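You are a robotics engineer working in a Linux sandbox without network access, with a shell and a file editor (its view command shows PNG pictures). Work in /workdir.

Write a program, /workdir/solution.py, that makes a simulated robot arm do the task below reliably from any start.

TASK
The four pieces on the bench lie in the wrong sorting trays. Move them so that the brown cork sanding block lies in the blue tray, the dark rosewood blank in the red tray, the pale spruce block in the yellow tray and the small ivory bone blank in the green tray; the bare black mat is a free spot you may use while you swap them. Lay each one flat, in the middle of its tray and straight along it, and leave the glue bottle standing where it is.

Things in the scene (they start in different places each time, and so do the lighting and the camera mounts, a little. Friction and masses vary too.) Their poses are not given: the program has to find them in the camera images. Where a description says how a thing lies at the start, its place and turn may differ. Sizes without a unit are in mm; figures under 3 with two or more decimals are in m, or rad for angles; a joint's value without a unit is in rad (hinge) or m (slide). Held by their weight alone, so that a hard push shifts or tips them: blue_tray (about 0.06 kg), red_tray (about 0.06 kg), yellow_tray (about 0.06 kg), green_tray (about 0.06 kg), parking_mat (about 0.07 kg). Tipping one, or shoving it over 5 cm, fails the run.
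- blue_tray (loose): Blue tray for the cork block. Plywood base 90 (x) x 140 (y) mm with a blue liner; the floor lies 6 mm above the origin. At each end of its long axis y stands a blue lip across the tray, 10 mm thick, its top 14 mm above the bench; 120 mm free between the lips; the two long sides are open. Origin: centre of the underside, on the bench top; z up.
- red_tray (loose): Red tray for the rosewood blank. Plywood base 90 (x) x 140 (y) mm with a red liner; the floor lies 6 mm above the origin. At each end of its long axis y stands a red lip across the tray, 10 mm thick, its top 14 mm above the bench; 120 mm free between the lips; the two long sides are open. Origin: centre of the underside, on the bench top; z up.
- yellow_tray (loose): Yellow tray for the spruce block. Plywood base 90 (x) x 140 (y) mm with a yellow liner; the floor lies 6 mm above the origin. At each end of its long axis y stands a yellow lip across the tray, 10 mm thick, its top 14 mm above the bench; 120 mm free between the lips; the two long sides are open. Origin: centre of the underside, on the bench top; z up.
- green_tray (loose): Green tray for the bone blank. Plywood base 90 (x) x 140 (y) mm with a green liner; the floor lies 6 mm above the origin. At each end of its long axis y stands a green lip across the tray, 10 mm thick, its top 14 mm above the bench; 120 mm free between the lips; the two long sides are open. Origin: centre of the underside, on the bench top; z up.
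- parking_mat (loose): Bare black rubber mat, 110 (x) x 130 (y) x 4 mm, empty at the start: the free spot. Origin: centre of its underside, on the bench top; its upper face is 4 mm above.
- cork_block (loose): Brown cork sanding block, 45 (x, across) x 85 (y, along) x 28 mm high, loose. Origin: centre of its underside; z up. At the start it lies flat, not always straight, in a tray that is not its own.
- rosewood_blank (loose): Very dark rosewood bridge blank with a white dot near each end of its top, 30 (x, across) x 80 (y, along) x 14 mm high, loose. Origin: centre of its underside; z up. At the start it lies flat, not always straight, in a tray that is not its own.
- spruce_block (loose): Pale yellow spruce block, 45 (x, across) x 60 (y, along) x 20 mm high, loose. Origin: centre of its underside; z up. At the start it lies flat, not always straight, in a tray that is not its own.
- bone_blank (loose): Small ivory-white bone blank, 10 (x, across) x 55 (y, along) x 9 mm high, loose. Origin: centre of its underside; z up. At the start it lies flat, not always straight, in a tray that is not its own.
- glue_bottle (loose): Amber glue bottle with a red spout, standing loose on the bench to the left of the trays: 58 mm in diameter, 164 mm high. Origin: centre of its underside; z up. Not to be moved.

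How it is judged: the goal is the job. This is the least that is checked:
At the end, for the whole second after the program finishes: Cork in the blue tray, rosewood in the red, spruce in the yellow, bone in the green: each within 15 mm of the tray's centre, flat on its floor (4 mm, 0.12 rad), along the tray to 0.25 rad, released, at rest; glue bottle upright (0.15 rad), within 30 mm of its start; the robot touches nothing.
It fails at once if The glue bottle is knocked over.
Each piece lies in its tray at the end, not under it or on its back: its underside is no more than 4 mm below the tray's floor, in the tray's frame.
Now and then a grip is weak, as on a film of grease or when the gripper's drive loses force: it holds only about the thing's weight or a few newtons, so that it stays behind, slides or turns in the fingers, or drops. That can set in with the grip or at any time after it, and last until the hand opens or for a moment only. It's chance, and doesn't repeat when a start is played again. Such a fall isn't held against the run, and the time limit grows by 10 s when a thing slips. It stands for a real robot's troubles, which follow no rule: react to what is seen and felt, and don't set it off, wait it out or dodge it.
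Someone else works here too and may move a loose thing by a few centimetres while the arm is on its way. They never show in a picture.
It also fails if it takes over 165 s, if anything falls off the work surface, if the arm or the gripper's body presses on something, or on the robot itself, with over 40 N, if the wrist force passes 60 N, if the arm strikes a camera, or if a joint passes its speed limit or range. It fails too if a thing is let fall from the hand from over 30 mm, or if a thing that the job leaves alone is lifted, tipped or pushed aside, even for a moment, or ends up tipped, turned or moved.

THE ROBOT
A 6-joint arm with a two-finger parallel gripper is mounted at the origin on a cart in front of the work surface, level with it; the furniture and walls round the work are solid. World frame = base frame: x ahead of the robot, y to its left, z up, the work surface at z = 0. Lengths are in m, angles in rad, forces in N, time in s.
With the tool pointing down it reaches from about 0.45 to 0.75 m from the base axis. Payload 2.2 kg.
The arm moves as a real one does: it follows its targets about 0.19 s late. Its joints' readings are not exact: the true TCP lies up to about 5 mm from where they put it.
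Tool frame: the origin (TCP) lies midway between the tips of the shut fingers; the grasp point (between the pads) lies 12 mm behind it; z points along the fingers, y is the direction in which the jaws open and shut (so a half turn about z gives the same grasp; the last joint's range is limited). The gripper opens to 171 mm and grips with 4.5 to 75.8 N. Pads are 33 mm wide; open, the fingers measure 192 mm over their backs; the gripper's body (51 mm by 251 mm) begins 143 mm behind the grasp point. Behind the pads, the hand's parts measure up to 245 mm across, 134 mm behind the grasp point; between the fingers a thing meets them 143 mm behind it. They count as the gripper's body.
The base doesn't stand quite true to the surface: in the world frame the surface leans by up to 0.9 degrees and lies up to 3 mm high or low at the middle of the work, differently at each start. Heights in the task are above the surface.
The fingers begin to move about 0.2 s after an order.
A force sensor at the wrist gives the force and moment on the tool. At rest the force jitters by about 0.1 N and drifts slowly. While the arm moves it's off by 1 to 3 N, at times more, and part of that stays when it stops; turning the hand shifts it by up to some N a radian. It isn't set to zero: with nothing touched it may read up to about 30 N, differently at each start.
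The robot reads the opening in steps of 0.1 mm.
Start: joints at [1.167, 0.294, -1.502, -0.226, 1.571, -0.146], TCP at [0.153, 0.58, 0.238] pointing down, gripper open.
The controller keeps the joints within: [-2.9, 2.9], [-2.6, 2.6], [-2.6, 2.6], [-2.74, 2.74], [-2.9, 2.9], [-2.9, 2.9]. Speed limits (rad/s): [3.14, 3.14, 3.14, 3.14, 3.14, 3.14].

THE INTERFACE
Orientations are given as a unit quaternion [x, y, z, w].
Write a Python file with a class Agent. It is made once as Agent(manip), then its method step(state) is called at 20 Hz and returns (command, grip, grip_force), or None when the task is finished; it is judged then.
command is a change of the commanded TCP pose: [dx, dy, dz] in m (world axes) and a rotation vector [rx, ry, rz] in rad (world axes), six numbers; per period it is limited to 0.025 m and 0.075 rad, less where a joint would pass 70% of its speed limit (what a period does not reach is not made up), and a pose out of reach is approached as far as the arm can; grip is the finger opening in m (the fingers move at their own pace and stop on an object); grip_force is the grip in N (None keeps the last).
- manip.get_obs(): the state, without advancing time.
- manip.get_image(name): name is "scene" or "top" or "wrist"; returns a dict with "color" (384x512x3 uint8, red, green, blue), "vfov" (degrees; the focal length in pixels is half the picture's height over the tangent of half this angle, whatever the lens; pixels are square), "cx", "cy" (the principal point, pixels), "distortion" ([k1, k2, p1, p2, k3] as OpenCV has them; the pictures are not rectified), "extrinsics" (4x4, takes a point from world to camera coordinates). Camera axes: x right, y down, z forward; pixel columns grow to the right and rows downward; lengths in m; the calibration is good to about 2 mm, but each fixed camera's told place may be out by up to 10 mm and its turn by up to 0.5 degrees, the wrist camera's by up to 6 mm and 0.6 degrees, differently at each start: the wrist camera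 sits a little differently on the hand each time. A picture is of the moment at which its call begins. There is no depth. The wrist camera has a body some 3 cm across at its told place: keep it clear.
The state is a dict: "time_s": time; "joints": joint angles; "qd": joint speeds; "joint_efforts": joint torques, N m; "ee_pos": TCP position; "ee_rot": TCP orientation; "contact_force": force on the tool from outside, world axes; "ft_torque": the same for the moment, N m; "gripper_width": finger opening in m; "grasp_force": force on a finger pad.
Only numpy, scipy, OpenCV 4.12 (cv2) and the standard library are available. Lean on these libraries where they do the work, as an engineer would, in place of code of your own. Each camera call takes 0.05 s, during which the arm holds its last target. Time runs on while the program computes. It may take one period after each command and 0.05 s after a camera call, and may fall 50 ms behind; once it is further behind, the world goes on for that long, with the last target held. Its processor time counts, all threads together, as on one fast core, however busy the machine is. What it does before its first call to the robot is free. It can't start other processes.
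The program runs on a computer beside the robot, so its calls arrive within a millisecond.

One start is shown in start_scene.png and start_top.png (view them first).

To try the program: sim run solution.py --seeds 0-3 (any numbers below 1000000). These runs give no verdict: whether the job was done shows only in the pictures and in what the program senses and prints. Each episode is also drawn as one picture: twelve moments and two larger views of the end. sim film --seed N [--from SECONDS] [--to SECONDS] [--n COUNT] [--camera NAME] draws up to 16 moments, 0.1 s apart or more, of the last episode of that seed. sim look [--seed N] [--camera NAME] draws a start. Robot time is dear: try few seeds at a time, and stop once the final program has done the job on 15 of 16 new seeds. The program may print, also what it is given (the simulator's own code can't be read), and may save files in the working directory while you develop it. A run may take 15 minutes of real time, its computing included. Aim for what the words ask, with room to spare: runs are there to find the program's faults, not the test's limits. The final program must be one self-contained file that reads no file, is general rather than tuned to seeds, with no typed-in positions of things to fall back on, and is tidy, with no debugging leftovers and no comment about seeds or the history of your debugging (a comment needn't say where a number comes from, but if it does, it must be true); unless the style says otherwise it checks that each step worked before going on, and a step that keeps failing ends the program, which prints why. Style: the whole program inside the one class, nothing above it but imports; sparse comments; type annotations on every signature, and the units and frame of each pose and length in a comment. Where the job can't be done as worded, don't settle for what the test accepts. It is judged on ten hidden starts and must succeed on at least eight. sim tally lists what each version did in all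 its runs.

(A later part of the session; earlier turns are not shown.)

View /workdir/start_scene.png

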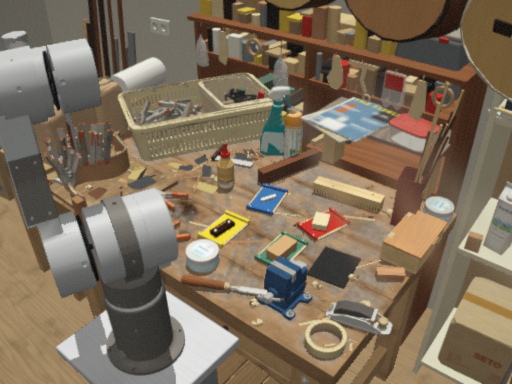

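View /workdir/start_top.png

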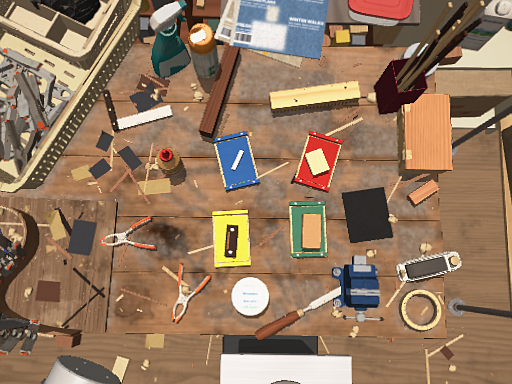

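```bash
cd /workdir; cat > solution.py <<'E'
from collections import Counter, deque
from collections.abc import Generator
from itertools import product
from typing import Any

import cv2
import numpy as np
from scipy.optimize import least_squares
from scipy.spatial.transform import Rotation


class Agent:
    """Sorts four pieces into their trays, using the mat as a free spot.

    Units are m, rad, s and N. Positions are in the world frame unless a comment says otherwise.
    A "pose" is [x, y, yaw of the long axis] (m, m, rad; world); a "height" is above the bench.
    """

    Steps = Generator[np.ndarray, None, Any]  # yields one TCP command (m, rad; world) per period

    # Length, width and height in each thing's own frame, m.
    SIZE = {
        "cork": (0.085, 0.045, 0.028),
        "spruce": (0.060, 0.045, 0.020),
        "rosewood": (0.080, 0.030, 0.014),
        "bone": (0.055, 0.010, 0.009),
        "mat": (0.130, 0.110, 0.004),
        **dict.fromkeys(("blue", "yellow", "red", "green"), (0.140, 0.090, 0.014)),
    }
    HOME = {"cork": "blue", "spruce": "yellow", "rosewood": "red", "bone": "green"}
    TRAYS = tuple(HOME.values())
    FLOOR = {"mat": 0.004, **dict.fromkeys(TRAYS, 0.006)}  # heights, m
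    LINER_WIDTH = 0.082  # m
    LIP = 0.010  # thickness, m
    BOTTLE_RINGS = ((0.029, 0.04), (0.029, 0.08), (0.029, 0.115), (0.018, 0.14), (0.006, 0.164))  # radius, height, m
    CAP_RADIUS, CAP_HEIGHT = 0.016, 0.135  # m

    # Hue (may wrap), saturation and value ranges on OpenCV's 8-bit scales.
    COLOUR = {
        "blue": ((98, 120), (80, 255), (60, 255)),
        "yellow": ((18, 38), (135, 255), (90, 255)),
        "red": ((172, 5), (145, 255), (75, 255)),
        "green": ((48, 92), (45, 255), (50, 255)),
        "mat": ((0, 180), (0, 75), (0, 100)),
        "cork": ((8, 24), (70, 155), (85, 255)),
        "spruce": ((14, 40), (15, 115), (110, 255)),
        "rosewood": ((160, 18), (30, 160), (0, 135)),
        "bone": ((0, 180), (0, 60), (120, 255)),
    }

    PERIOD = 0.05  # s
    REACH = (0.40, 0.82)  # distance from the base axis within which things are sought, m
    VIEW_HEIGHT = 0.10  # TCP height for wrist pictures, m
    CLEAR_HEIGHT = 0.27  # TCP height above all the clutter, m
    VIEW_OPENING = 0.085  # m
    GRIP_FORCE = 25.0  # N
    BUMP_FORCE = 20.0  # N
    TOLERANCE = (0.006, 0.10)  # of a piece in its tray's frame: m, rad
    MIN_SCORE = 0.35
    MAX_TRIES = 5

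    def __init__(self, manip: Any) -> None:
        cv2.setNumThreads(1)
        self.manip = manip
        self.state = manip.get_obs()
        self.target = np.array(self.state["ee_pos"])  # commanded TCP position, m, world
        self.turn = Rotation.from_quat(self.state["ee_rot"])  # commanded tool-to-world rotation
        self.aside = self.target[:2].copy()  # where the arm hides nothing from the top camera, m, world
        self.opening = self.VIEW_OPENING  # commanded, m
        self.poses: dict[str, np.ndarray] = {}
        self.bottle: np.ndarray | None = None  # x, y of its axis, m, world
        self.wrist_shift = np.zeros(3)  # true minus told camera place, m, tool frame
        self.top_shift = np.zeros(3)  # true minus told camera place, m, world
        self.touches: list[np.ndarray] = []  # bench points found by touch, m, world
        self.first_picture: np.ndarray | None = None
        self.held: str | None = None
        self.last_held: str | None = None
        self.on_side: set[str] = set()
        self.script = self._run()

    def step(self, state: dict) -> tuple[np.ndarray, float, float] | None:
        self.state = state
        command = next(self.script, None)
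        return None if command is None else (command, self.opening, self.GRIP_FORCE)

    # ---- The job ----

    def _run(self) -> Steps:
        try:
            yield from self._retry(self._survey)
            yield from self._retry(self._calibrate)
            yield from self._sort()
            if self.on_side:
                raise RuntimeError(f"sorted, but lying on its side: {', '.join(sorted(self.on_side))}")
            self._say("done: every piece lies in its own tray")
        except RuntimeError as error:
            self._say(f"giving up: {error}")
        self.held = None
        yield from self._rise(self.VIEW_HEIGHT)

    def _retry(self, action: Any) -> Steps:
        for _ in range(self.MAX_TRIES - 1):
            try:
                return (yield from action())
            except RuntimeError as error:
                self._say(f"{error}; trying again")
        return (yield from action())

    def _sort(self) -> Steps:
        tries: Counter = Counter()
        surveyed = True
        while True:
            move = self._next_move()
            if move is None and surveyed:
                return
            if move is not None:
                tries[move] += 1
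                if tries[move] > self.MAX_TRIES:
                    raise RuntimeError(f"{move[0]} to {move[1]} failed {self.MAX_TRIES} times")
                try:
                    if (yield from self._transfer(*move)):
                        surveyed = False
                    continue
                except RuntimeError as error:
                    self._say(f"{error}; looking again")
            yield from self._retry(self._survey)
            surveyed = True

    def _next_move(self) -> tuple[str, str] | None:
        todo = [piece for piece in self.HOME if not self._is_home(piece)]
        if not todo:
            return None
        movable = [piece for piece in todo if self._choose_grasp(piece)]
        for piece in movable:
            if self._occupants(self.HOME[piece]) <= {piece}:
                return piece, self.HOME[piece]
        blocking = [p for p in movable if any(p in self._occupants(self.HOME[q]) for q in todo if q != p)]
        for piece, site in product(blocking + movable, self.FLOOR):
            if site in self.poses and not self._occupants(site):
                return piece, site
        raise RuntimeError(f"no room to grasp or to park: {', '.join(todo)}")

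    def _transfer(self, piece: str, site: str) -> Steps:
        """Moves a piece to a site; returns False if a closer look shows there is no need."""
        self.opening = self.VIEW_OPENING
        yield from self._travel(self.poses[piece], self.VIEW_HEIGHT)
        self._inspect(piece)
        if self._is_home(piece):
            return False
        shift, lift = yield from self._pick(piece)
        source = self._site_under(piece)
        try:
            yield from self._place(piece, site, shift, lift)
        except RuntimeError:
            if self.held:
                yield from self._travel(self._along(self.poses[piece], shift), self.VIEW_HEIGHT)
                yield from self._set_down(piece, self.poses[piece], self.FLOOR.get(source, 0.0), shift, lift)
            raise
        self._inspect(piece)
        distance, angle = self._error(piece, site)
        self._say(f"{piece} on {site}: {distance * 1000:.1f} mm and {angle:.2f} rad off")
        return True

    def _pick(self, piece: str) -> Steps:
        """Returns the TCP's place in the piece's frame, m: along it, and above its underside."""
        _, width, height = self.SIZE[piece]
        for _ in range(self.MAX_TRIES):
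            pose, base = self.poses[piece], self._base(piece)
            grasp = self._choose_grasp(piece)
            if grasp is None:
                raise RuntimeError(f"no room for the fingers beside {piece}")
            shift, opening = grasp
            self.opening = max(opening, width + 0.025)
            top = self._tallest(pose, pose)
            yield from self._hover(self._along(pose, shift), top + self._margin(pose), base)
            self._inspect(piece)
            if np.linalg.norm(self.poses[piece][:2] - pose[:2]) < 0.004:
                break
        else:
            raise RuntimeError(f"{piece} does not keep still")
        pose = self.poses[piece]
        self.opening = opening
        yield from self._hover(self._along(pose, shift), top + self._margin(pose) - 0.002, base)
        expected = self._bench(pose) + base  # world z, m
        stacked = base > max(self.FLOOR.values())
        contact = yield from self._touch(expected, expected if stacked else expected - 0.015)
        if contact is None and not stacked:
            raise RuntimeError(f"felt no floor beside {piece}")
        contact = expected if contact is None else contact
        gap = min(0.004, height / 5)  # under the fingertips, m
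        yield from self._move(np.r_[self.target[:2], contact + gap], self.turn, settle=False)
        yield from self._fingers(0.0)
        felt = self.state["gripper_width"]
        if min(abs(felt - width), abs(felt - height)) > 0.003:
            yield from self._fingers(opening)
            raise RuntimeError(f"the fingers shut to {felt * 1000:.1f} mm, which is not {piece}")
        if not stacked and abs(contact - expected) < self._margin(pose):
            self.touches.append(np.r_[pose[:2], contact - base])
        self.on_side.discard(piece)
        if abs(felt - height) < abs(felt - width) / 2:
            self.on_side.add(piece)
        self.held = self.last_held = piece
        return shift, gap

    def _place(self, piece: str, site: str, shift: float, lift: float) -> Steps:
        """shift and lift: the TCP in the piece's frame, m."""
        height = self._tallest(self.poses[piece], self.poses[site]) + lift + 0.016
        for _ in range(self.MAX_TRIES):
            pose = self.poses[site]
            yield from self._travel(self._along(pose, shift), height)
            if not self._update(self._view("wrist"), site):
                height = self.VIEW_HEIGHT + 0.04
                yield from self._travel(self._along(pose, -0.06), height)
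                if not self._update(self._view("wrist"), site):
                    raise RuntimeError(f"lost sight of {site}")
                yield from self._travel(self._along(self.poses[site], shift), height)
            if np.linalg.norm(self.poses[site][:2] - pose[:2]) < 0.008:
                break
        else:
            raise RuntimeError(f"{site} does not keep still")
        yield from self._set_down(piece, self.poses[site], self.FLOOR[site], shift, lift)

    def _set_down(self, piece: str, pose: np.ndarray, floor: float, shift: float, lift: float) -> Steps:
        """floor: height, m; shift and lift: the TCP in the piece's frame, m."""
        yield from self._hover(self._along(pose, shift), floor + lift + self._margin(pose) + 0.008, floor)
        expected = self._bench(pose) + floor + lift  # world z, m
        if (yield from self._touch(expected, expected - 0.015)) is None:
            self._say(f"felt no floor under {piece}")
        self.held = None
        self.poses[piece] = pose.copy()
        yield from self._fingers(self.state["gripper_width"] + 0.020)
        if self.state["grasp_force"] > 2.0:
            yield from self._fingers(self.VIEW_OPENING)
        yield from self._rise(0.05, settle=False)
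        self.opening = self.VIEW_OPENING
        yield from self._travel(pose, self.VIEW_HEIGHT)

    def _say(self, text: str) -> None:
        print(f"[{self.state['time_s']:5.1f} s] {text}")

    # ---- Geometry ----

    @staticmethod
    def _wrap(angle: float) -> float:
        return (angle + np.pi / 2) % np.pi - np.pi / 2

    @staticmethod
    def _axes(yaw: float) -> np.ndarray:
        """Rows: the world directions along and across a thing."""
        return np.array([[np.cos(yaw), np.sin(yaw)], [-np.sin(yaw), np.cos(yaw)]])

    @staticmethod
    def _down(yaw: float, roll: float = 0.0) -> Rotation:
        return Rotation.from_euler("xz", [np.pi + roll, yaw])

    def _along(self, pose: np.ndarray, along: float, across: float = 0.0) -> np.ndarray:
        """The pose displaced in its own frame, m."""
        return pose + np.r_[np.array([along, across]) @ self._axes(pose[2]), 0.0]

    def _outline(self, pose: np.ndarray, length: float, width: float) -> np.ndarray:
        """Corners of a rectangle, m, world."""
        corners = np.array([[1, 1], [-1, 1], [-1, -1], [1, -1]]) * [length / 2, width / 2]
        return (corners @ self._axes(pose[2]) + pose[:2]).astype(np.float32)

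    def _footprint(self, name: str) -> np.ndarray:
        return self._outline(self.poses[name], *self.SIZE[name][:2])

    @staticmethod
    def _overlap(first: np.ndarray, second: np.ndarray) -> bool:
        return cv2.intersectConvexConvex(first * 1000, second * 1000)[0] > 1.0  # mm^2

    def _covers(self, name: str, piece: str) -> bool:
        return cv2.pointPolygonTest(self._footprint(name), tuple(self.poses[piece][:2]), False) > 0

    def _site_under(self, piece: str) -> str | None:
        return next((site for site in self.FLOOR if site in self.poses and self._covers(site, piece)), None)

    def _base(self, piece: str) -> float:
        """Height of a piece's underside, m. Only the one last held can have fallen on another."""
        for other in self.HOME:
            if piece == self.last_held != other and self._covers(other, piece):
                return self._top(other)
        return self.FLOOR.get(self._site_under(piece), 0.0)

    def _top(self, piece: str) -> float:
        return self._base(piece) + self.SIZE[piece][2]  # height, m

    def _tallest(self, start: np.ndarray, end: np.ndarray) -> float:
        """Height, m, of the tallest lip or lying piece on the way between two poses."""
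        way = np.linspace(start[:2], end[:2], 30)
        near = [piece for piece in self.HOME
                if piece != self.held and np.linalg.norm(way - self.poses[piece][:2], axis=1).min() < 0.10]
        return max([self.SIZE["blue"][2], *map(self._top, near)])

    def _occupants(self, site: str) -> set[str]:
        room = self._outline(self.poses[site], 0.105, 0.090)  # for a piece and the fingers, m
        return {piece for piece in self.HOME if self._overlap(room, self._footprint(piece))}

    def _error(self, piece: str, site: str) -> tuple[float, float]:
        """Distance (m) and angle (rad) of a piece from the middle of a site."""
        offset = self.poses[piece] - self.poses[site]
        return float(np.linalg.norm(offset[:2])), abs(self._wrap(offset[2]))

    def _is_home(self, piece: str) -> bool:
        return (bool(np.all(np.less(self._error(piece, self.HOME[piece]), self.TOLERANCE)))
                and self._base(piece) == self.FLOOR[self.HOME[piece]])

    def _choose_grasp(self, piece: str) -> tuple[float, float] | None:
        """A shift along the piece and an opening, m, at which both fingers have room."""
        pose, (length, width, _) = self.poses[piece], self.SIZE[piece]
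        things = [(self._footprint(other), self._top(other)) for other in self.HOME if other != piece]
        for tray, end in product(self.TRAYS, (-0.5, 0.5)):
            tray_length, tray_width, lip_height = self.SIZE[tray]
            lip = self._along(self.poses[tray], end * (tray_length - self.LIP))
            things.append((self._outline(lip, self.LIP, tray_width), lip_height))
        obstacles = [outline for outline, top in things if top > self._top(piece) - 0.005]
        for gap, share in product((0.012, 0.007, 0.003), (0.0, 0.15, -0.15, 0.3, -0.3, 0.45, -0.45)):
            span = self._outline(self._along(pose, share * length), 0.038, width + 2 * gap + 0.024)
            if not any(self._overlap(span, outline) for outline in obstacles):
                return share * length, width + 2 * gap
        return None

    def _bench(self, pose: np.ndarray) -> float:
        """World z of the bench under a pose, m, interpolated between the touches so far."""
        if not self.touches:
            return 0.0
        points = np.array(self.touches)
        distance = np.linalg.norm(points[:, :2] - pose[:2], axis=1)
        return float(np.average(points[:, 2], weights=(distance + 0.02) ** -3))

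    def _margin(self, pose: np.ndarray) -> float:
        """How far _bench may be out there, m."""
        known = any(np.linalg.norm(point[:2] - pose[:2]) < 0.06 for point in self.touches)
        return 0.006 if known else 0.012

    def _bottle_gap(self, tcp: np.ndarray, turn: Rotation) -> float:
        """Distance, m, from the hand to the bottle; tcp is x, y (world) and height, m."""
        points = np.array([[*(self.bottle + radius * self._axes(angle)[0]), height]
                           for (radius, height), angle in product(self.BOTTLE_RINGS, np.arange(12) * np.pi / 6)])
        local = turn.inv().apply(points - tcp)
        # Half sizes in x and y and the lower end's z, m, tool frame: body, finger carriages, fingers.
        half = self.VIEW_OPENING / 2
        boxes = np.array([[0.0255, 0.1255, -0.155], [0.0255, half + 0.037, -0.146], [0.0165, half + 0.018, 0.0]])
        outside = np.c_[np.abs(local[:, :2]), local[:, 2]][:, None] - boxes
        return float(np.linalg.norm(np.maximum(outside, 0.0), axis=2).min())

    # ---- Motion ----

    def _command(self, position: np.ndarray, turn: Rotation) -> Steps:
        """One period towards a TCP position (m, world) and orientation."""
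        change = np.r_[position - self.target, (turn * self.turn.inv()).as_rotvec()]
        self.target, self.turn = position, turn
        yield change
        if self.held and self.state["gripper_width"] < min(self.SIZE[self.held]) - 0.004:
            piece, self.held = self.held, None
            raise RuntimeError(f"{piece} slipped out of the fingers")

    def _settle(self) -> Steps:
        for count in range(25):
            yield from self._command(self.target, self.turn)
            if count >= 4 and np.abs(self.state["qd"]).max() < 0.008:
                break
        self.target = np.array(self.state["ee_pos"])
        self.turn = Rotation.from_quat(self.state["ee_rot"])

    def _move(self, goal: np.ndarray, turn: Rotation, speed: float = 0.3, settle: bool = True) -> Steps:
        """A smooth straight move to goal (m, world) at a mean speed (m/s); backs off from a bump."""
        start, first = self.target, self.turn
        spin = (turn * first.inv()).as_rotvec()
        distance, angle = np.linalg.norm(goal - start), np.linalg.norm(spin)
        duration = max(distance / speed, 2.0 * np.sqrt(distance), angle / 0.9, 0.7 * np.sqrt(angle), self.PERIOD)
        recent = deque([self.state], maxlen=6)
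        for phase in np.linspace(0.0, 1.0, int(np.ceil(duration / self.PERIOD)) + 1)[1:]:
            share = phase * phase * (3 - 2 * phase)
            yield from self._command(start + share * (goal - start), Rotation.from_rotvec(share * spin) * first)
            push = self.state["contact_force"] - recent[0]["contact_force"]
            if np.linalg.norm(push) > self.BUMP_FORCE and push @ (goal - start) < 0:
                yield from self._command(np.array(recent[-1]["ee_pos"]), self.turn)
                yield from self._settle()
                raise RuntimeError("the hand bumped into something")
            recent.append(self.state)
        if settle:
            yield from self._settle()

    def _rise(self, height: float, settle: bool = True) -> Steps:
        z = self._bench(self.target) + height  # world, m
        if z > self.target[2] + 0.003:
            yield from self._move(np.r_[self.target[:2], z], self.turn, settle=settle)

    def _travel(self, pose: np.ndarray, height: float) -> Steps:
        """Takes the TCP to a height (m) over a pose, by way of CLEAR_HEIGHT if it has to pass the bottle."""
        way = np.linspace(self.target[:2], pose[:2], 30)
        speed = 0.2 if self.held else 0.3  # m/s
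        turn = self._down(pose[2])
        if way[:, 1].max() > self.bottle[1] or np.linalg.norm(way - self.bottle, axis=1).min() < 0.10:
            yield from self._rise(self.CLEAR_HEIGHT, settle=False)
            yield from self._move(np.r_[pose[:2], self.CLEAR_HEIGHT], turn, speed, settle=False)
        yield from self._rise(height, settle=False)
        yield from self._move(np.r_[pose[:2], self._bench(pose) + height], turn, speed)

    def _hover(self, pose: np.ndarray, height: float, floor: float) -> Steps:
        """Goes down to a height (m), leaning so that the hand clears the bottle down to floor (height, m)."""
        for roll in sorted(np.linspace(-0.2, 0.2, 21), key=abs):
            turn = self._down(pose[2], roll)
            if self._bottle_gap(np.r_[pose[:2], floor], turn) > 0.009:
                yield from self._move(np.r_[pose[:2], self._bench(pose) + height + self._dip(turn)], turn, 0.1)
                return
        raise RuntimeError("the hand has no room beside the glue bottle")

    def _dip(self, turn: Rotation) -> float:
        """How far the lower fingertip of a leaning hand is below the TCP, m."""
        return abs(turn.as_matrix()[2, 1]) * (self.state["gripper_width"] / 2 + 0.004)

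    def _touch(self, expected: float, lowest: float) -> Steps:
        """Feels downwards; returns the TCP's z at contact, or None at lowest (all world z, m)."""
        recent = deque([self.state], maxlen=6)
        while self.target[2] > lowest:
            far = self.target[2] > expected + self._margin(self.target) / 2
            stride = (0.028 if far else 0.012) * self.PERIOD  # m
            yield from self._command(self.target - [0.0, 0.0, stride], self.turn)
            push = self.state["contact_force"][2] - min(state["contact_force"][2] for state in recent)
            z = float(self.state["ee_pos"][2])
            stalled = len(recent) == recent.maxlen and recent[-1]["ee_pos"][2] - z < stride / 2
            if push > 9.0 or (push > 3.5 and stalled):
                yield from self._command(np.r_[self.target[:2], z], self.turn)
                return z
            recent.append(self.state)
        return None

    def _fingers(self, opening: float) -> Steps:
        """Orders an opening (m) and waits for the fingers to stop."""
        self.opening = opening
        widths: deque = deque(maxlen=3)
        for count in range(40):
            yield from self._command(self.target, self.turn)
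            widths.append(self.state["gripper_width"])
            if count >= 8 and np.ptp(widths) < 0.0004:
                break

    # ---- Seeing ----

    def _survey(self) -> Steps:
        """Finds everything with the top camera, the arm out of the way."""
        if self.first_picture is not None:
            self.opening = self.state["gripper_width"]
            yield from self._travel(np.r_[self.aside, np.arctan2(self.aside[1], self.aside[0])], self.CLEAR_HEIGHT)
        view = self._view("top")
        middle, extent = np.array([np.mean(self.REACH), 0.0]), (0.30, 0.50)  # m, world
        for site in self.FLOOR:
            pose, score = self._find(view, site, 0.0, middle, extent)
            if score < self.MIN_SCORE:
                raise RuntimeError(f"cannot see {site}")
            self.poses[site] = pose
        self._find_bottle(view)
        if self.bottle is None:
            raise RuntimeError("cannot see the glue bottle")
        # A piece is on a tray, on the mat, or where the bench looks different from at the start.
        view["allowed"][:] = 0
        if self.first_picture is not None:
            change = cv2.blur(cv2.absdiff(view["color"], self.first_picture), (3, 3)).max(axis=2)
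            view["allowed"] = cv2.dilate((change > 20).astype(np.uint8), np.ones((5, 5)))
        for site in self.FLOOR:
            self._paint(view, "allowed", self._prism(self._footprint(site), 0.0, 0.03), 1)
        for piece in sorted(self.HOME, key=[self.last_held].count, reverse=True):
            pose, score = self._find(view, piece, self.FLOOR["blue"], middle, extent)
            if score >= self.MIN_SCORE:
                self.poses[piece] = pose
                self._paint(view, "allowed", self._prism(self._footprint(piece), 0.0, self.SIZE[piece][2]), 0)
            elif self.last_held in (None, piece) or not self._overlap(*map(self._footprint, (piece, self.last_held))):
                raise RuntimeError(f"cannot see {piece}")
        if self.first_picture is None:
            self.first_picture = view["color"]

    def _calibrate(self) -> Steps:
        """Turns the hand over a tray: the wrist camera's mounting error turns with it, the tray does not."""
        places = np.array([self.poses[tray][:2] for tray in self.TRAYS])
        tray = self.TRAYS[np.argmin(np.linalg.norm(places - places.mean(axis=0), axis=1))]
        told, yaws, views = self.poses[tray], (0.9, 0.1, -0.7), []
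        self.wrist_shift = np.zeros(3)
        for yaw in yaws:
            yield from self._travel(np.r_[told[:2], yaw], self.VIEW_HEIGHT + 0.02)
            view = self._view("wrist")
            pose, score = self._find(view, tray, 0.0, told[:2], (0.15, 0.15))
            if score < self.MIN_SCORE:
                raise RuntimeError(f"the wrist camera cannot see {tray}")
            views.append((view, pose))
        # The tray's apparent size gives the camera's height.
        drop = np.mean([view["eye"][2] * (1 - 1 / self._fit(view, tray, pose, 0.0)[1]) for view, pose in views])
        for view, _ in views:
            view["eye"][2] -= drop
        seen = np.concatenate([self._fit(view, tray, pose, 0.0)[0][:2] for view, pose in views])
        design = np.vstack([np.c_[np.eye(2), -self._down(yaw).as_matrix()[:2, :2]] for yaw in yaws])
        solution = np.linalg.lstsq(design, seen, rcond=None)[0]
        if np.abs(design @ solution - seen).max() > 0.002 or np.linalg.norm(solution[2:]) > 0.018:
            raise RuntimeError("the wrist camera's views disagree")
        self.wrist_shift = np.r_[solution[2:], drop]
        offset = np.r_[solution[:2] - told[:2], 0.0]
        if np.linalg.norm(offset) < 0.028:  # m; more than this means that the tray was moved
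            self.top_shift += offset
            self.bottle = self.bottle + offset[:2]
            self.poses = {name: pose + offset for name, pose in self.poses.items()}

    def _inspect(self, piece: str) -> None:
        """Measures a piece and the tray under it from the wrist, and the bottle from the top."""
        view, site = self._view("wrist"), self._site_under(piece)
        if site in self.TRAYS and self.target[2] > self.VIEW_HEIGHT - 0.02:
            self._update(view, site)
            self._find_bottle(self._view("top"))
        if not self._update(view, piece):
            raise RuntimeError(f"{piece} is not where it was expected")

    def _update(self, view: dict, name: str) -> bool:
        base = self._base(name) if name in self.HOME else 0.0
        old = self.poses[name]
        extent = self.SIZE[name][0] / 2 + 0.075  # m
        pose, score = self._find(view, name, base, old[:2], (extent, extent))
        if score >= self.MIN_SCORE:
            self.poses[name] = np.r_[pose[:2], old[2] + self._wrap(pose[2] - old[2])]
        return score >= self.MIN_SCORE

    def _view(self, camera: str) -> dict:
        """A picture with its corrected camera place ("eye", m, world), features and masks."""
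        view = dict(self.manip.get_image(camera))
        view["eye"] = np.linalg.inv(view["extrinsics"])[:3, 3]
        view["hsv"] = cv2.cvtColor(view["color"], cv2.COLOR_RGB2HSV)
        # Chromaticity with only a little brightness, so that shadows make weak edges.
        rgb = view["color"].astype(np.float32) + 8.0
        total = cv2.transform(rgb, np.ones((1, 3)))
        view["features"] = np.dstack([rgb / total[..., None], 0.12 * np.log(total)])
        view["visible"] = np.ones(total.shape, np.uint8)
        view["allowed"] = np.ones(total.shape, np.uint8)
        view["cell"] = 0.0025 if camera == "top" else 0.002  # of the search grid, m
        if camera == "top":
            view["eye"] += self.top_shift
            return view
        tool = Rotation.from_quat(self.state["ee_rot"])
        view["eye"] += tool.apply(self.wrist_shift)
        # Corners of what hides the bench, m, tool frame: body, fingers, held piece.
        half = self.state["gripper_width"] / 2
        parts = [list(product((-0.04, 0.028), (-0.09, 0.09), (-0.155,)))]
        for side in (-1, 1):
            parts.append([(x, side * (half + y), z) for x in (-0.018, 0.018)
                          for y, z in ((-0.002, 0.001), (0.010, 0.001), (-0.002, -0.146), (0.018, -0.146))])
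        if self.held:
            length, width, height = np.add(self.SIZE[self.held], 0.005)
            parts.append(list(product((-length / 2, length / 2), (-width / 2, width / 2), (0.004, 0.004 - height))))
        for corners in parts:
            self._paint(view, "visible", tool.apply(corners) + self.state["ee_pos"], 0)
        return view

    @staticmethod
    def _project(view: dict, points: np.ndarray) -> np.ndarray:
        """World points (m) to pixels; cv2.projectPoints is too slow for whole grids."""
        camera = (points - view["eye"]) @ view["extrinsics"][:3, :3].T
        x, y = camera[..., 0] / camera[..., 2], camera[..., 1] / camera[..., 2]
        k1, k2, p1, p2, k3 = view["distortion"]
        r2 = np.minimum(x * x + y * y, 1.5)
        radial = 1 + r2 * (k1 + r2 * (k2 + r2 * k3))
        focal = view["color"].shape[0] / 2 / np.tan(np.radians(view["vfov"]) / 2)
        u = focal * (x * radial + 2 * p1 * x * y + p2 * (r2 + 2 * x * x)) + view["cx"]
        v = focal * (y * radial + 2 * p2 * x * y + p1 * (r2 + 2 * y * y)) + view["cy"]
        return np.stack([u, v], axis=-1).astype(np.float32)

    @staticmethod
    def _prism(outline: np.ndarray, low: float, high: float) -> np.ndarray:
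        return np.array([[x, y, z] for x, y in outline for z in (low, high)])  # m, world

    def _paint(self, view: dict, mask: str, corners: np.ndarray, value: int) -> None:
        pixels = self._project(view, corners).round().astype(np.int32)
        cv2.fillConvexPoly(view[mask], cv2.convexHull(pixels), value)

    def _coloured(self, view: dict, name: str) -> np.ndarray:
        (h0, h1), (s0, s1), (v0, v1) = self.COLOUR[name]
        spans = [(h0, h1)] if h0 < h1 else [(h0, 180), (0, h1)]
        mask = sum(cv2.inRange(view["hsv"], (low, s0, v0), (high, s1, v1)) for low, high in spans)
        return (mask & view["visible"] & view["allowed"]).astype(np.float32)

    def _grid(self, view: dict, middle: np.ndarray, extent: tuple[float, float], z: float) -> np.ndarray:
        """Level grid of world points (m), extent either way from middle; columns along x, rows along y."""
        x, y = np.meshgrid(*(c + np.arange(-e, e, view["cell"]) for c, e in zip(middle, extent)))
        return np.dstack([x, y, np.full_like(x, z)])

    def _find_bottle(self, view: dict) -> None:
        """Seeks the round red cap to the left of the trays; keeps the last place if it is hidden."""
        left = max(self.poses[tray][1] for tray in self.TRAYS)
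        middle, extent = np.array([np.mean(self.REACH), left + 0.25]), (0.2, 0.24)  # m, world
        if self.bottle is not None:
            middle, extent = self.bottle, (0.09, 0.09)
        grid = self._grid(view, middle, extent, self.CAP_HEIGHT)
        red = cv2.remap(self._coloured(view, "red"), self._project(view, grid), None, cv2.INTER_LINEAR)
        radius = np.hypot(*np.mgrid[-12:13, -12:13]) * view["cell"] / self.CAP_RADIUS
        disc, ring = radius < 1.0, (radius > 1.3) & (radius < 1.8)
        _, score, _, (column, row) = cv2.minMaxLoc(cv2.filter2D(red, -1, disc / disc.sum() - 3 * ring / ring.sum()))
        if score > (0.3 if self.bottle is None else 0.6):
            self.bottle = grid[row, column, :2]

    def _find(self, view: dict, name: str, base: float, middle: np.ndarray,
              extent: tuple[float, float]) -> tuple[np.ndarray, float]:
        """Best pose and score (0..1) of a thing at height base (m) within extent of middle (m, world)."""
        length, width, height = self.SIZE[name]
        cell = view["cell"]
        grid = self._grid(view, middle, extent, self.FLOOR.get(name, base + height))
        pixels = self._project(view, grid)
        masks = cv2.remap(np.dstack([self._coloured(view, name), view["visible"]]), pixels, None, cv2.INTER_LINEAR)
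        features = cv2.remap(view["features"], pixels, None, cv2.INTER_LINEAR, borderMode=cv2.BORDER_REPLICATE)
        best, best_score = np.r_[middle, 0.0], 0.0
        for yaw in np.radians(np.arange(-90, 90, 7.5)):
            axes = self._axes(yaw)
            corners = np.array(list(product((0, grid.shape[1]), (0, grid.shape[0])))) @ axes.T
            warp, size = np.c_[axes, -corners.min(axis=0)], tuple(np.ptp(corners, axis=0).astype(int))
            turned = cv2.warpAffine(masks, warp, size)
            half = (round(length / cell / 2), round(width / cell / 2))  # cells
            if name in self.TRAYS:
                scores = self._area_scores(turned, half)
            else:
                scores = self._edge_scores(turned, cv2.warpAffine(features, warp, size), half)
            _, score, _, where = cv2.minMaxLoc(scores)
            if score > best_score:
                best, best_score = np.r_[grid[0, 0, :2] + (where - warp[:, 2]) @ axes * cell, yaw], score
        if best_score >= self.MIN_SCORE:
            best = self._fit(view, name, best, base)[0]
        return best, best_score

    @staticmethod
    def _area_scores(masks: np.ndarray, half: tuple[int, int]) -> np.ndarray:
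        """Intersection over union of the colour mask with the visible part of a box at each cell."""
        size = (2 * half[0] + 1, 2 * half[1] - 1)
        inside = cv2.boxFilter(masks, -1, size, normalize=False)
        around = cv2.boxFilter(masks[..., 0], -1, (size[0] + 16, size[1] + 16), normalize=False)
        return inside[..., 0] / (inside[..., 1] + around - inside[..., 0] + 0.06 * size[0] * size[1])

    @staticmethod
    def _edge_scores(masks: np.ndarray, features: np.ndarray, half: tuple[int, int]) -> np.ndarray:
        """How well a box at each cell is filled with the colour and bounded by edges on all four sides."""
        inside = cv2.blur(masks, (2 * half[0] - 1, 2 * half[1] - 1))
        scores = inside[..., 0] / np.maximum(inside[..., 1], 0.3)
        visible = cv2.erode(masks[..., 1], np.ones((3, 3)))
        for axis, reach, span in ((1, half[0], (1, 2 * half[1] - 1)), (0, half[1], (2 * half[0] - 1, 1))):
            change = cv2.Sobel(features, -1, axis, 1 - axis, ksize=1)
            power = cv2.transform(change * change, np.ones((1, 4)))
            edge = cv2.blur(power / (power + 0.035 ** 2) * visible, span)
            side = (edge + 0.06) / (cv2.blur(visible, span) + 0.1)
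            scores = scores * np.sqrt(np.roll(side, reach, axis) * np.roll(side, -reach, axis))
        return scores

    def _fit(self, view: dict, name: str, pose: np.ndarray, base: float) -> tuple[np.ndarray, float]:
        """Fits the outline of a thing at height base (m) to the picture; returns its pose and apparent scale."""
        length, width, height = self.SIZE[name]
        # Per axis: half size, and the heights of the lower and the upper edge, m.
        sides = [(length / 2, base, base + height), (width / 2, base, base + height)]
        if name in self.TRAYS:
            floor = self.FLOOR[name]
            sides = [(length / 2, floor, height), (self.LINER_WIDTH / 2, floor, floor)]
        channels = 3 if name in self.TRAYS else 4
        scale = 1.0
        for reach in (0.008, 0.005, 0.004):  # of the search across an edge, m
            offsets, axes = np.linspace(-reach, reach, 33), self._axes(pose[2])
            eye = axes @ (view["eye"][:2] - pose[:2])
            rows, found = [], []
            for axis, sign in product((0, 1), (-1, 1)):
                (half, low, high), normal = sides[axis], sign * np.eye(2)[axis]
                spread = np.linspace(-0.85, 0.85, 24) * sides[1 - axis][0]
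                points = scale * (half * normal + spread[:, None] * np.eye(2)[1 - axis])
                lines = (points[:, None] + offsets[:, None] * normal) @ axes + pose[:2]
                z = low if eye @ normal > half else high
                pixels = self._project(view, np.dstack([lines, np.full(lines.shape[:2], z)]))
                profile = cv2.remap(view["features"], pixels, None, cv2.INTER_LINEAR)[..., :channels]
                slope = np.linalg.norm(np.gradient(cv2.GaussianBlur(profile, (9, 1), 2.0), axis=1), axis=2)
                usable = cv2.remap(view["visible"], pixels, None, cv2.INTER_NEAREST).all(axis=1)
                usable &= slope.sum(axis=1) > 0.03
                for point, peak in zip(points[usable], slope.argmax(axis=1)[usable]):
                    rows.append([*normal, point[0] * normal[1] - point[1] * normal[0], half])
                    found.append(offsets[peak])
            # Weak priors hold what no visible edge fixes.
            design = np.vstack([*rows, np.diag([0.1, 0.1, 0.005, 0.02])])
            wanted = np.r_[found, 0.0, 0.0, 0.0, 0.02 * (1 - scale)]
            change = least_squares(self._residuals, np.zeros(4), args=(design, wanted), loss="soft_l1",
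                                   f_scale=0.3, x_scale=[1e-3, 1e-3, 0.03, 0.03], max_nfev=20).x
            pose = self._along(pose, *change[:2]) + [0.0, 0.0, change[2]]
            scale = float(np.clip(scale + change[3], 0.9, 1.15))
        return pose, scale

    @staticmethod
    def _residuals(change: np.ndarray, design: np.ndarray, wanted: np.ndarray) -> np.ndarray:
        return (design @ change - wanted) * 1000  # mm
E
cat > dev/offtop.py <<'E'
import sys;sys.path.insert(0,'.')
import cv2,numpy as np,pickle,glob,time
from solution import Agent
np.set_printoptions(precision=3,suppress=True)
log,ims=pickle.load(open(glob.glob('dev/data/p*')[0],'rb'))
class M:
    def get_obs(s): return ims[0][2]
    def get_image(s,n): return s.im
class A(Agent):
    def _find(s,view,name,base,*a):
        p,sc=super()._find(view,name,base,*a);s.sc[name]=round(sc,2)
        o=s._outline(p,*s.SIZE[name][:2]);z=s.FLOOR.get(name,base+s.SIZE[name][2])
        cv2.polylines(s.pic,[((s._project(view,np.c_[o,[z]*4])+.5)*s.k*16-8).astype('i4')],True,(255,0,255),1,cv2.LINE_AA,4)
        return p,sc
if __name__=='__main__':
  out=[]
  for i in range(40):
    m=M();m.im=dict(ims[0][1]);b=cv2.imread(f'dev/top/{i}.png');m.im['color']=b[...,::-1].copy()
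    a=A(m);a.sc={};a.pic=b;a.k=1;t=time.time()
    try: list(a._survey())
    except RuntimeError as e: print('ERR',e);print(a.sc);out.append(b[100:285,110:410]);continue
    cv2.circle(b,tuple(a._project(a._view('top'),np.r_[a.bottle,.135]).round().astype(int)),9,(0,255,0))
    print(i,round(time.time()-t,2),list(a.sc.values()),[a._site_under(p) for p in a.HOME],a.bottle,round(min(np.linalg.norm(a.bottle-p[:2]) for p in a.poses.values()),3))
    out.append(b[100:285,110:410])
  cv2.imwrite('dev/a.png',np.vstack([np.hstack(out[k*5:k*5+5]) for k in range(8)]))
  out=[]
  for (t,im,st),names in zip(ims[3:8]+ims[-1:],[('red','bone'),('yellow','rosewood'),('blue','spruce'),('green','cork'),('green','cork'),('blue',)]):
    m=M();m.im=im;a=A(m);a.state=st;a.sc={};a.k=1.5;a.held='cork' if t=='carry' else None
    v=a._view('wrist');a.pic=cv2.resize((im['color'][...,::-1]//(2-v['visible'][...,None])+60*(1-v['visible'][...,None])),None,fx=1.5,fy=1.5)
    for n in names:
        t0=time.time();b=.006*(n in a.HOME);p,sc=a._find(v,n,b,st['ee_pos'][:2],(.13,.13));print(n,p*1000,sc,time.time()-t0,a._fit(v,n,p,b)[1])
    out.append(a.pic[:,150:650])
  cv2.imwrite('dev/b.png',np.vstack([np.hstack(out[k*3:k*3+3]) for k in range(2)]))
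E
python3 dev/offtop.py
```

View /workdir/dev/a.png

View /workdir/dev/b.png

```text
0 1.39 [0.72, 0.77, 0.63, 0.58, 0.48, 0.86, 0.89, 0.63, 0.83] ['green', 'red', 'yellow', 'blue'] [0.588 0.343] 0.179
1 1.37 [0.59, 0.74, 0.49, 0.56, 0.61, 0.7, 0.86, 0.66, 0.86] ['yellow', 'red', 'green', 'blue'] [0.598 0.381] 0.154
2 1.28 [0.8, 0.74, 0.48, 0.57, 0.6, 0.68, 0.88, 0.54, 0.87] ['yellow', 'red', 'green', 'blue'] [0.65  0.341] 0.123
3 1.18 [0.7, 0.77, 0.63, 0.56, 0.49, 0.8, 0.89, 0.59, 0.81] ['green', 'red', 'yellow', 'blue'] [0.62  0.396] 0.109
4 1.22 [0.79, 0.59, 0.51, 0.75, 0.63, 0.79, 0.84, 0.66, 0.89] ['yellow', 'blue', 'green', 'red'] [0.64  0.319] 0.155
5 1.28 [0.73, 0.57, 0.51, 0.76, 0.62, 0.72, 0.86, 0.66, 0.87] ['yellow', 'blue', 'green', 'red'] [0.623 0.354] 0.232
6 1.56 [0.73, 0.55, 0.5, 0.76, 0.61, 0.71, 0.84, 0.69, 0.87] ['yellow', 'blue', 'green', 'red'] [0.673 0.317] 0.151
7 1.61 [0.62, 0.58, 0.51, 0.77, 0.62, 0.67, 0.86, 0.69, 0.88] ['yellow', 'blue', 'green', 'red'] [0.618 0.331] 0.162
8 1.62 [0.75, 0.73, 0.64, 0.57, 0.45, 0.81, 0.9, 0.62, 0.87] ['green', 'red', 'yellow', 'blue'] [0.635 0.344] 0.155
9 1.62 [0.59, 0.58, 0.61, 0.74, 0.46, 0.83, 0.87, 0.66, 0.88] ['green', 'blue', 'yellow', 'red'] [0.643 0.31 ] 0.176
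10 1.53 [0.74, 0.56, 0.62, 0.76, 0.46, 0.79, 0.84, 0.59, 0.86] ['green', 'blue', 'yellow', 'red'] [0.645 0.365] 0.172
ERR cannot see spruce
{'mat': 0.64, 'blue': 0.59, 'yellow': 0.52, 'red': 0.76, 'green': 0.61, 'cork': 0.65, 'spruce': 0.06}
12 1.48 [0.8, 0.58, 0.48, 0.74, 0.61, 0.71, 0.86, 0.59, 0.89] ['yellow', 'blue', 'green', 'red'] [0.638 0.334] 0.166
13 1.49 [0.63, 0.57, 0.64, 0.76, 0.47, 0.69, 0.82, 0.61, 0.89] ['green', 'blue', 'yellow', 'red'] [0.653 0.389] 0.121
ERR cannot see the glue bottle
{'mat': 0.76, 'blue': 0.58, 'yellow': 0.65, 'red': 0.77, 'green': 0.49}
15 1.53 [0.55, 0.57, 0.63, 0.76, 0.49, 0.83, 0.85, 0.62, 0.87] ['green', 'blue', 'yellow', 'red'] [0.625 0.354] 0.24
16 1.51 [0.78, 0.76, 0.64, 0.56, 0.42, 0.84, 0.88, 0.64, 0.85] ['green', 'red', 'yellow', 'blue'] [0.635 0.298] 0.163
ERR cannot see mat
{'mat': 0.25}
18 1.53 [0.75, 0.74, 0.52, 0.57, 0.62, 0.72, 0.87, 0.67, 0.85] ['yellow', 'red', 'green', 'blue'] [0.605 0.329] 0.125
19 1.55 [0.7, 0.56, 0.63, 0.74, 0.46, 0.84, 0.85, 0.62, 0.88] ['green', 'blue', 'yellow', 'red'] [0.56  0.381] 0.109
20 1.66 [0.36, 0.74, 0.59, 0.56, 0.45, 0.85, 0.88, 0.56, 0.85] ['green', 'red', 'yellow', 'blue'] [0.65  0.354] 0.267
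21 1.73 [0.7, 0.57, 0.62, 0.74, 0.48, 0.84, 0.85, 0.64, 0.89] ['green', 'blue', 'yellow', 'red'] [0.62  0.326] 0.192
22 1.72 [0.6, 0.57, 0.49, 0.74, 0.6, 0.74, 0.88, 0.62, 0.87] ['yellow', 'blue', 'green', 'red'] [0.6   0.324] 0.14
23 1.76 [0.78, 0.73, 0.48, 0.58, 0.62, 0.68, 0.89, 0.42, 0.83] ['yellow', 'red', 'green', 'blue'] [0.63  0.343] 0.141
24 1.71 [0.68, 0.6, 0.63, 0.75, 0.48, 0.82, 0.86, 0.69, 0.89] ['green', 'blue', 'yellow', 'red'] [0.635 0.281] 0.155
ERR cannot see mat
{'mat': 0.22}
26 1.71 [0.56, 0.58, 0.49, 0.75, 0.61, 0.68, 0.87, 0.71, 0.88] ['yellow', 'blue', 'green', 'red'] [0.588 0.38 ] 0.127
27 1.69 [0.7, 0.74, 0.47, 0.59, 0.62, 0.73, 0.9, 0.64, 0.85] ['yellow', 'red', 'green', 'blue'] [0.668 0.317] 0.167
28 1.59 [0.77, 0.58, 0.64, 0.74, 0.49, 0.82, 0.89, 0.7, 0.89] ['green', 'blue', 'yellow', 'red'] [0.575 0.406] 0.147
29 1.63 [0.68, 0.57, 0.57, 0.75, 0.45, 0.8, 0.86, 0.7, 0.87] ['green', 'blue', 'yellow', 'red'] [0.575 0.334] 0.162
30 1.74 [0.73, 0.74, 0.5, 0.57, 0.62, 0.78, 0.91, 0.66, 0.86] ['yellow', 'red', 'green', 'blue'] [0.613 0.356] 0.133
31 1.77 [0.72, 0.73, 0.63, 0.58, 0.48, 0.78, 0.9, 0.64, 0.85] ['green', 'red', 'yellow', 'blue'] [0.678 0.324] 0.179
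32 1.8 [0.8, 0.58, 0.53, 0.74, 0.62, 0.74, 0.86, 0.65, 0.87] ['yellow', 'blue', 'green', 'red'] [0.648 0.382] 0.22
ERR cannot see the glue bottle
{'mat': 0.8, 'blue': 0.75, 'yellow': 0.63, 'red': 0.56, 'green': 0.54}
ERR cannot see mat
{'mat': 0.14}
35 1.48 [0.49, 0.56, 0.51, 0.75, 0.6, 0.74, 0.84, 0.62, 0.85] ['yellow', 'blue', 'green', 'red'] [0.66  0.386] 0.127
36 1.53 [0.59, 0.74, 0.66, 0.58, 0.46, 0.84, 0.88, 0.66, 0.82] ['green', 'red', 'yellow', 'blue'] [0.643 0.325] 0.142
37 1.68 [0.63, 0.58, 0.51, 0.74, 0.63, 0.75, 0.89, 0.66, 0.86] ['yellow', 'blue', 'green', 'red'] [0.638 0.344] 0.138
38 1.79 [0.68, 0.77, 0.64, 0.57, 0.49, 0.75, 0.88, 0.68, 0.82] ['green', 'red', 'yellow', 'blue'] [0.628 0.309] 0.162
39 1.61 [0.75, 0.58, 0.65, 0.75, 0.48, 0.77, 0.84, 0.69, 0.89] ['green', 'blue', 'yellow', 'red'] [0.65  0.353] 0.299
red [576.092 264.383  28.411] 0.8017786741256714 0.02188706398010254 1.0044013654213853
bone [576.268 266.635 106.26 ] 0.8681991100311279 0.037874698638916016 1.0139428572967528
yellow [695.546 122.999 -45.578] 0.6580147743225098 0.02245807647705078 1.0118164979555875
rosewood [691.128 122.974  88.149] 0.6514110565185547 0.04141712188720703 0.9866079236919619
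blue [ 561.728  -49.02  1236.894] 0.6348729133605957 0.020718812942504883 0.9998195044142992
spruce [ 642.901  -50.117 -300.39 ] 0.8605719804763794 0.037072181701660156 1.0161524157391348
green [ 395.672 -174.205  -84.266] 0.47349071502685547 0.02184891700744629 1.0002510538083573
cork [ 518.74  -172.043  -57.333] 0.697411060333252 0.03848004341125488 1.0004142427257032
green [ 516.91  -177.521   84.307] 0.37410590052604675 0.02045416831970215 0.996368111890441
cork [ 518.824 -172.566  -49.259] 0.6260332465171814 0.03838539123535156 1.004502124852505
blue [ 639.307  -43.779 -312.457] 0.6084985733032227 0.02102065086364746 1.002953154596915
```

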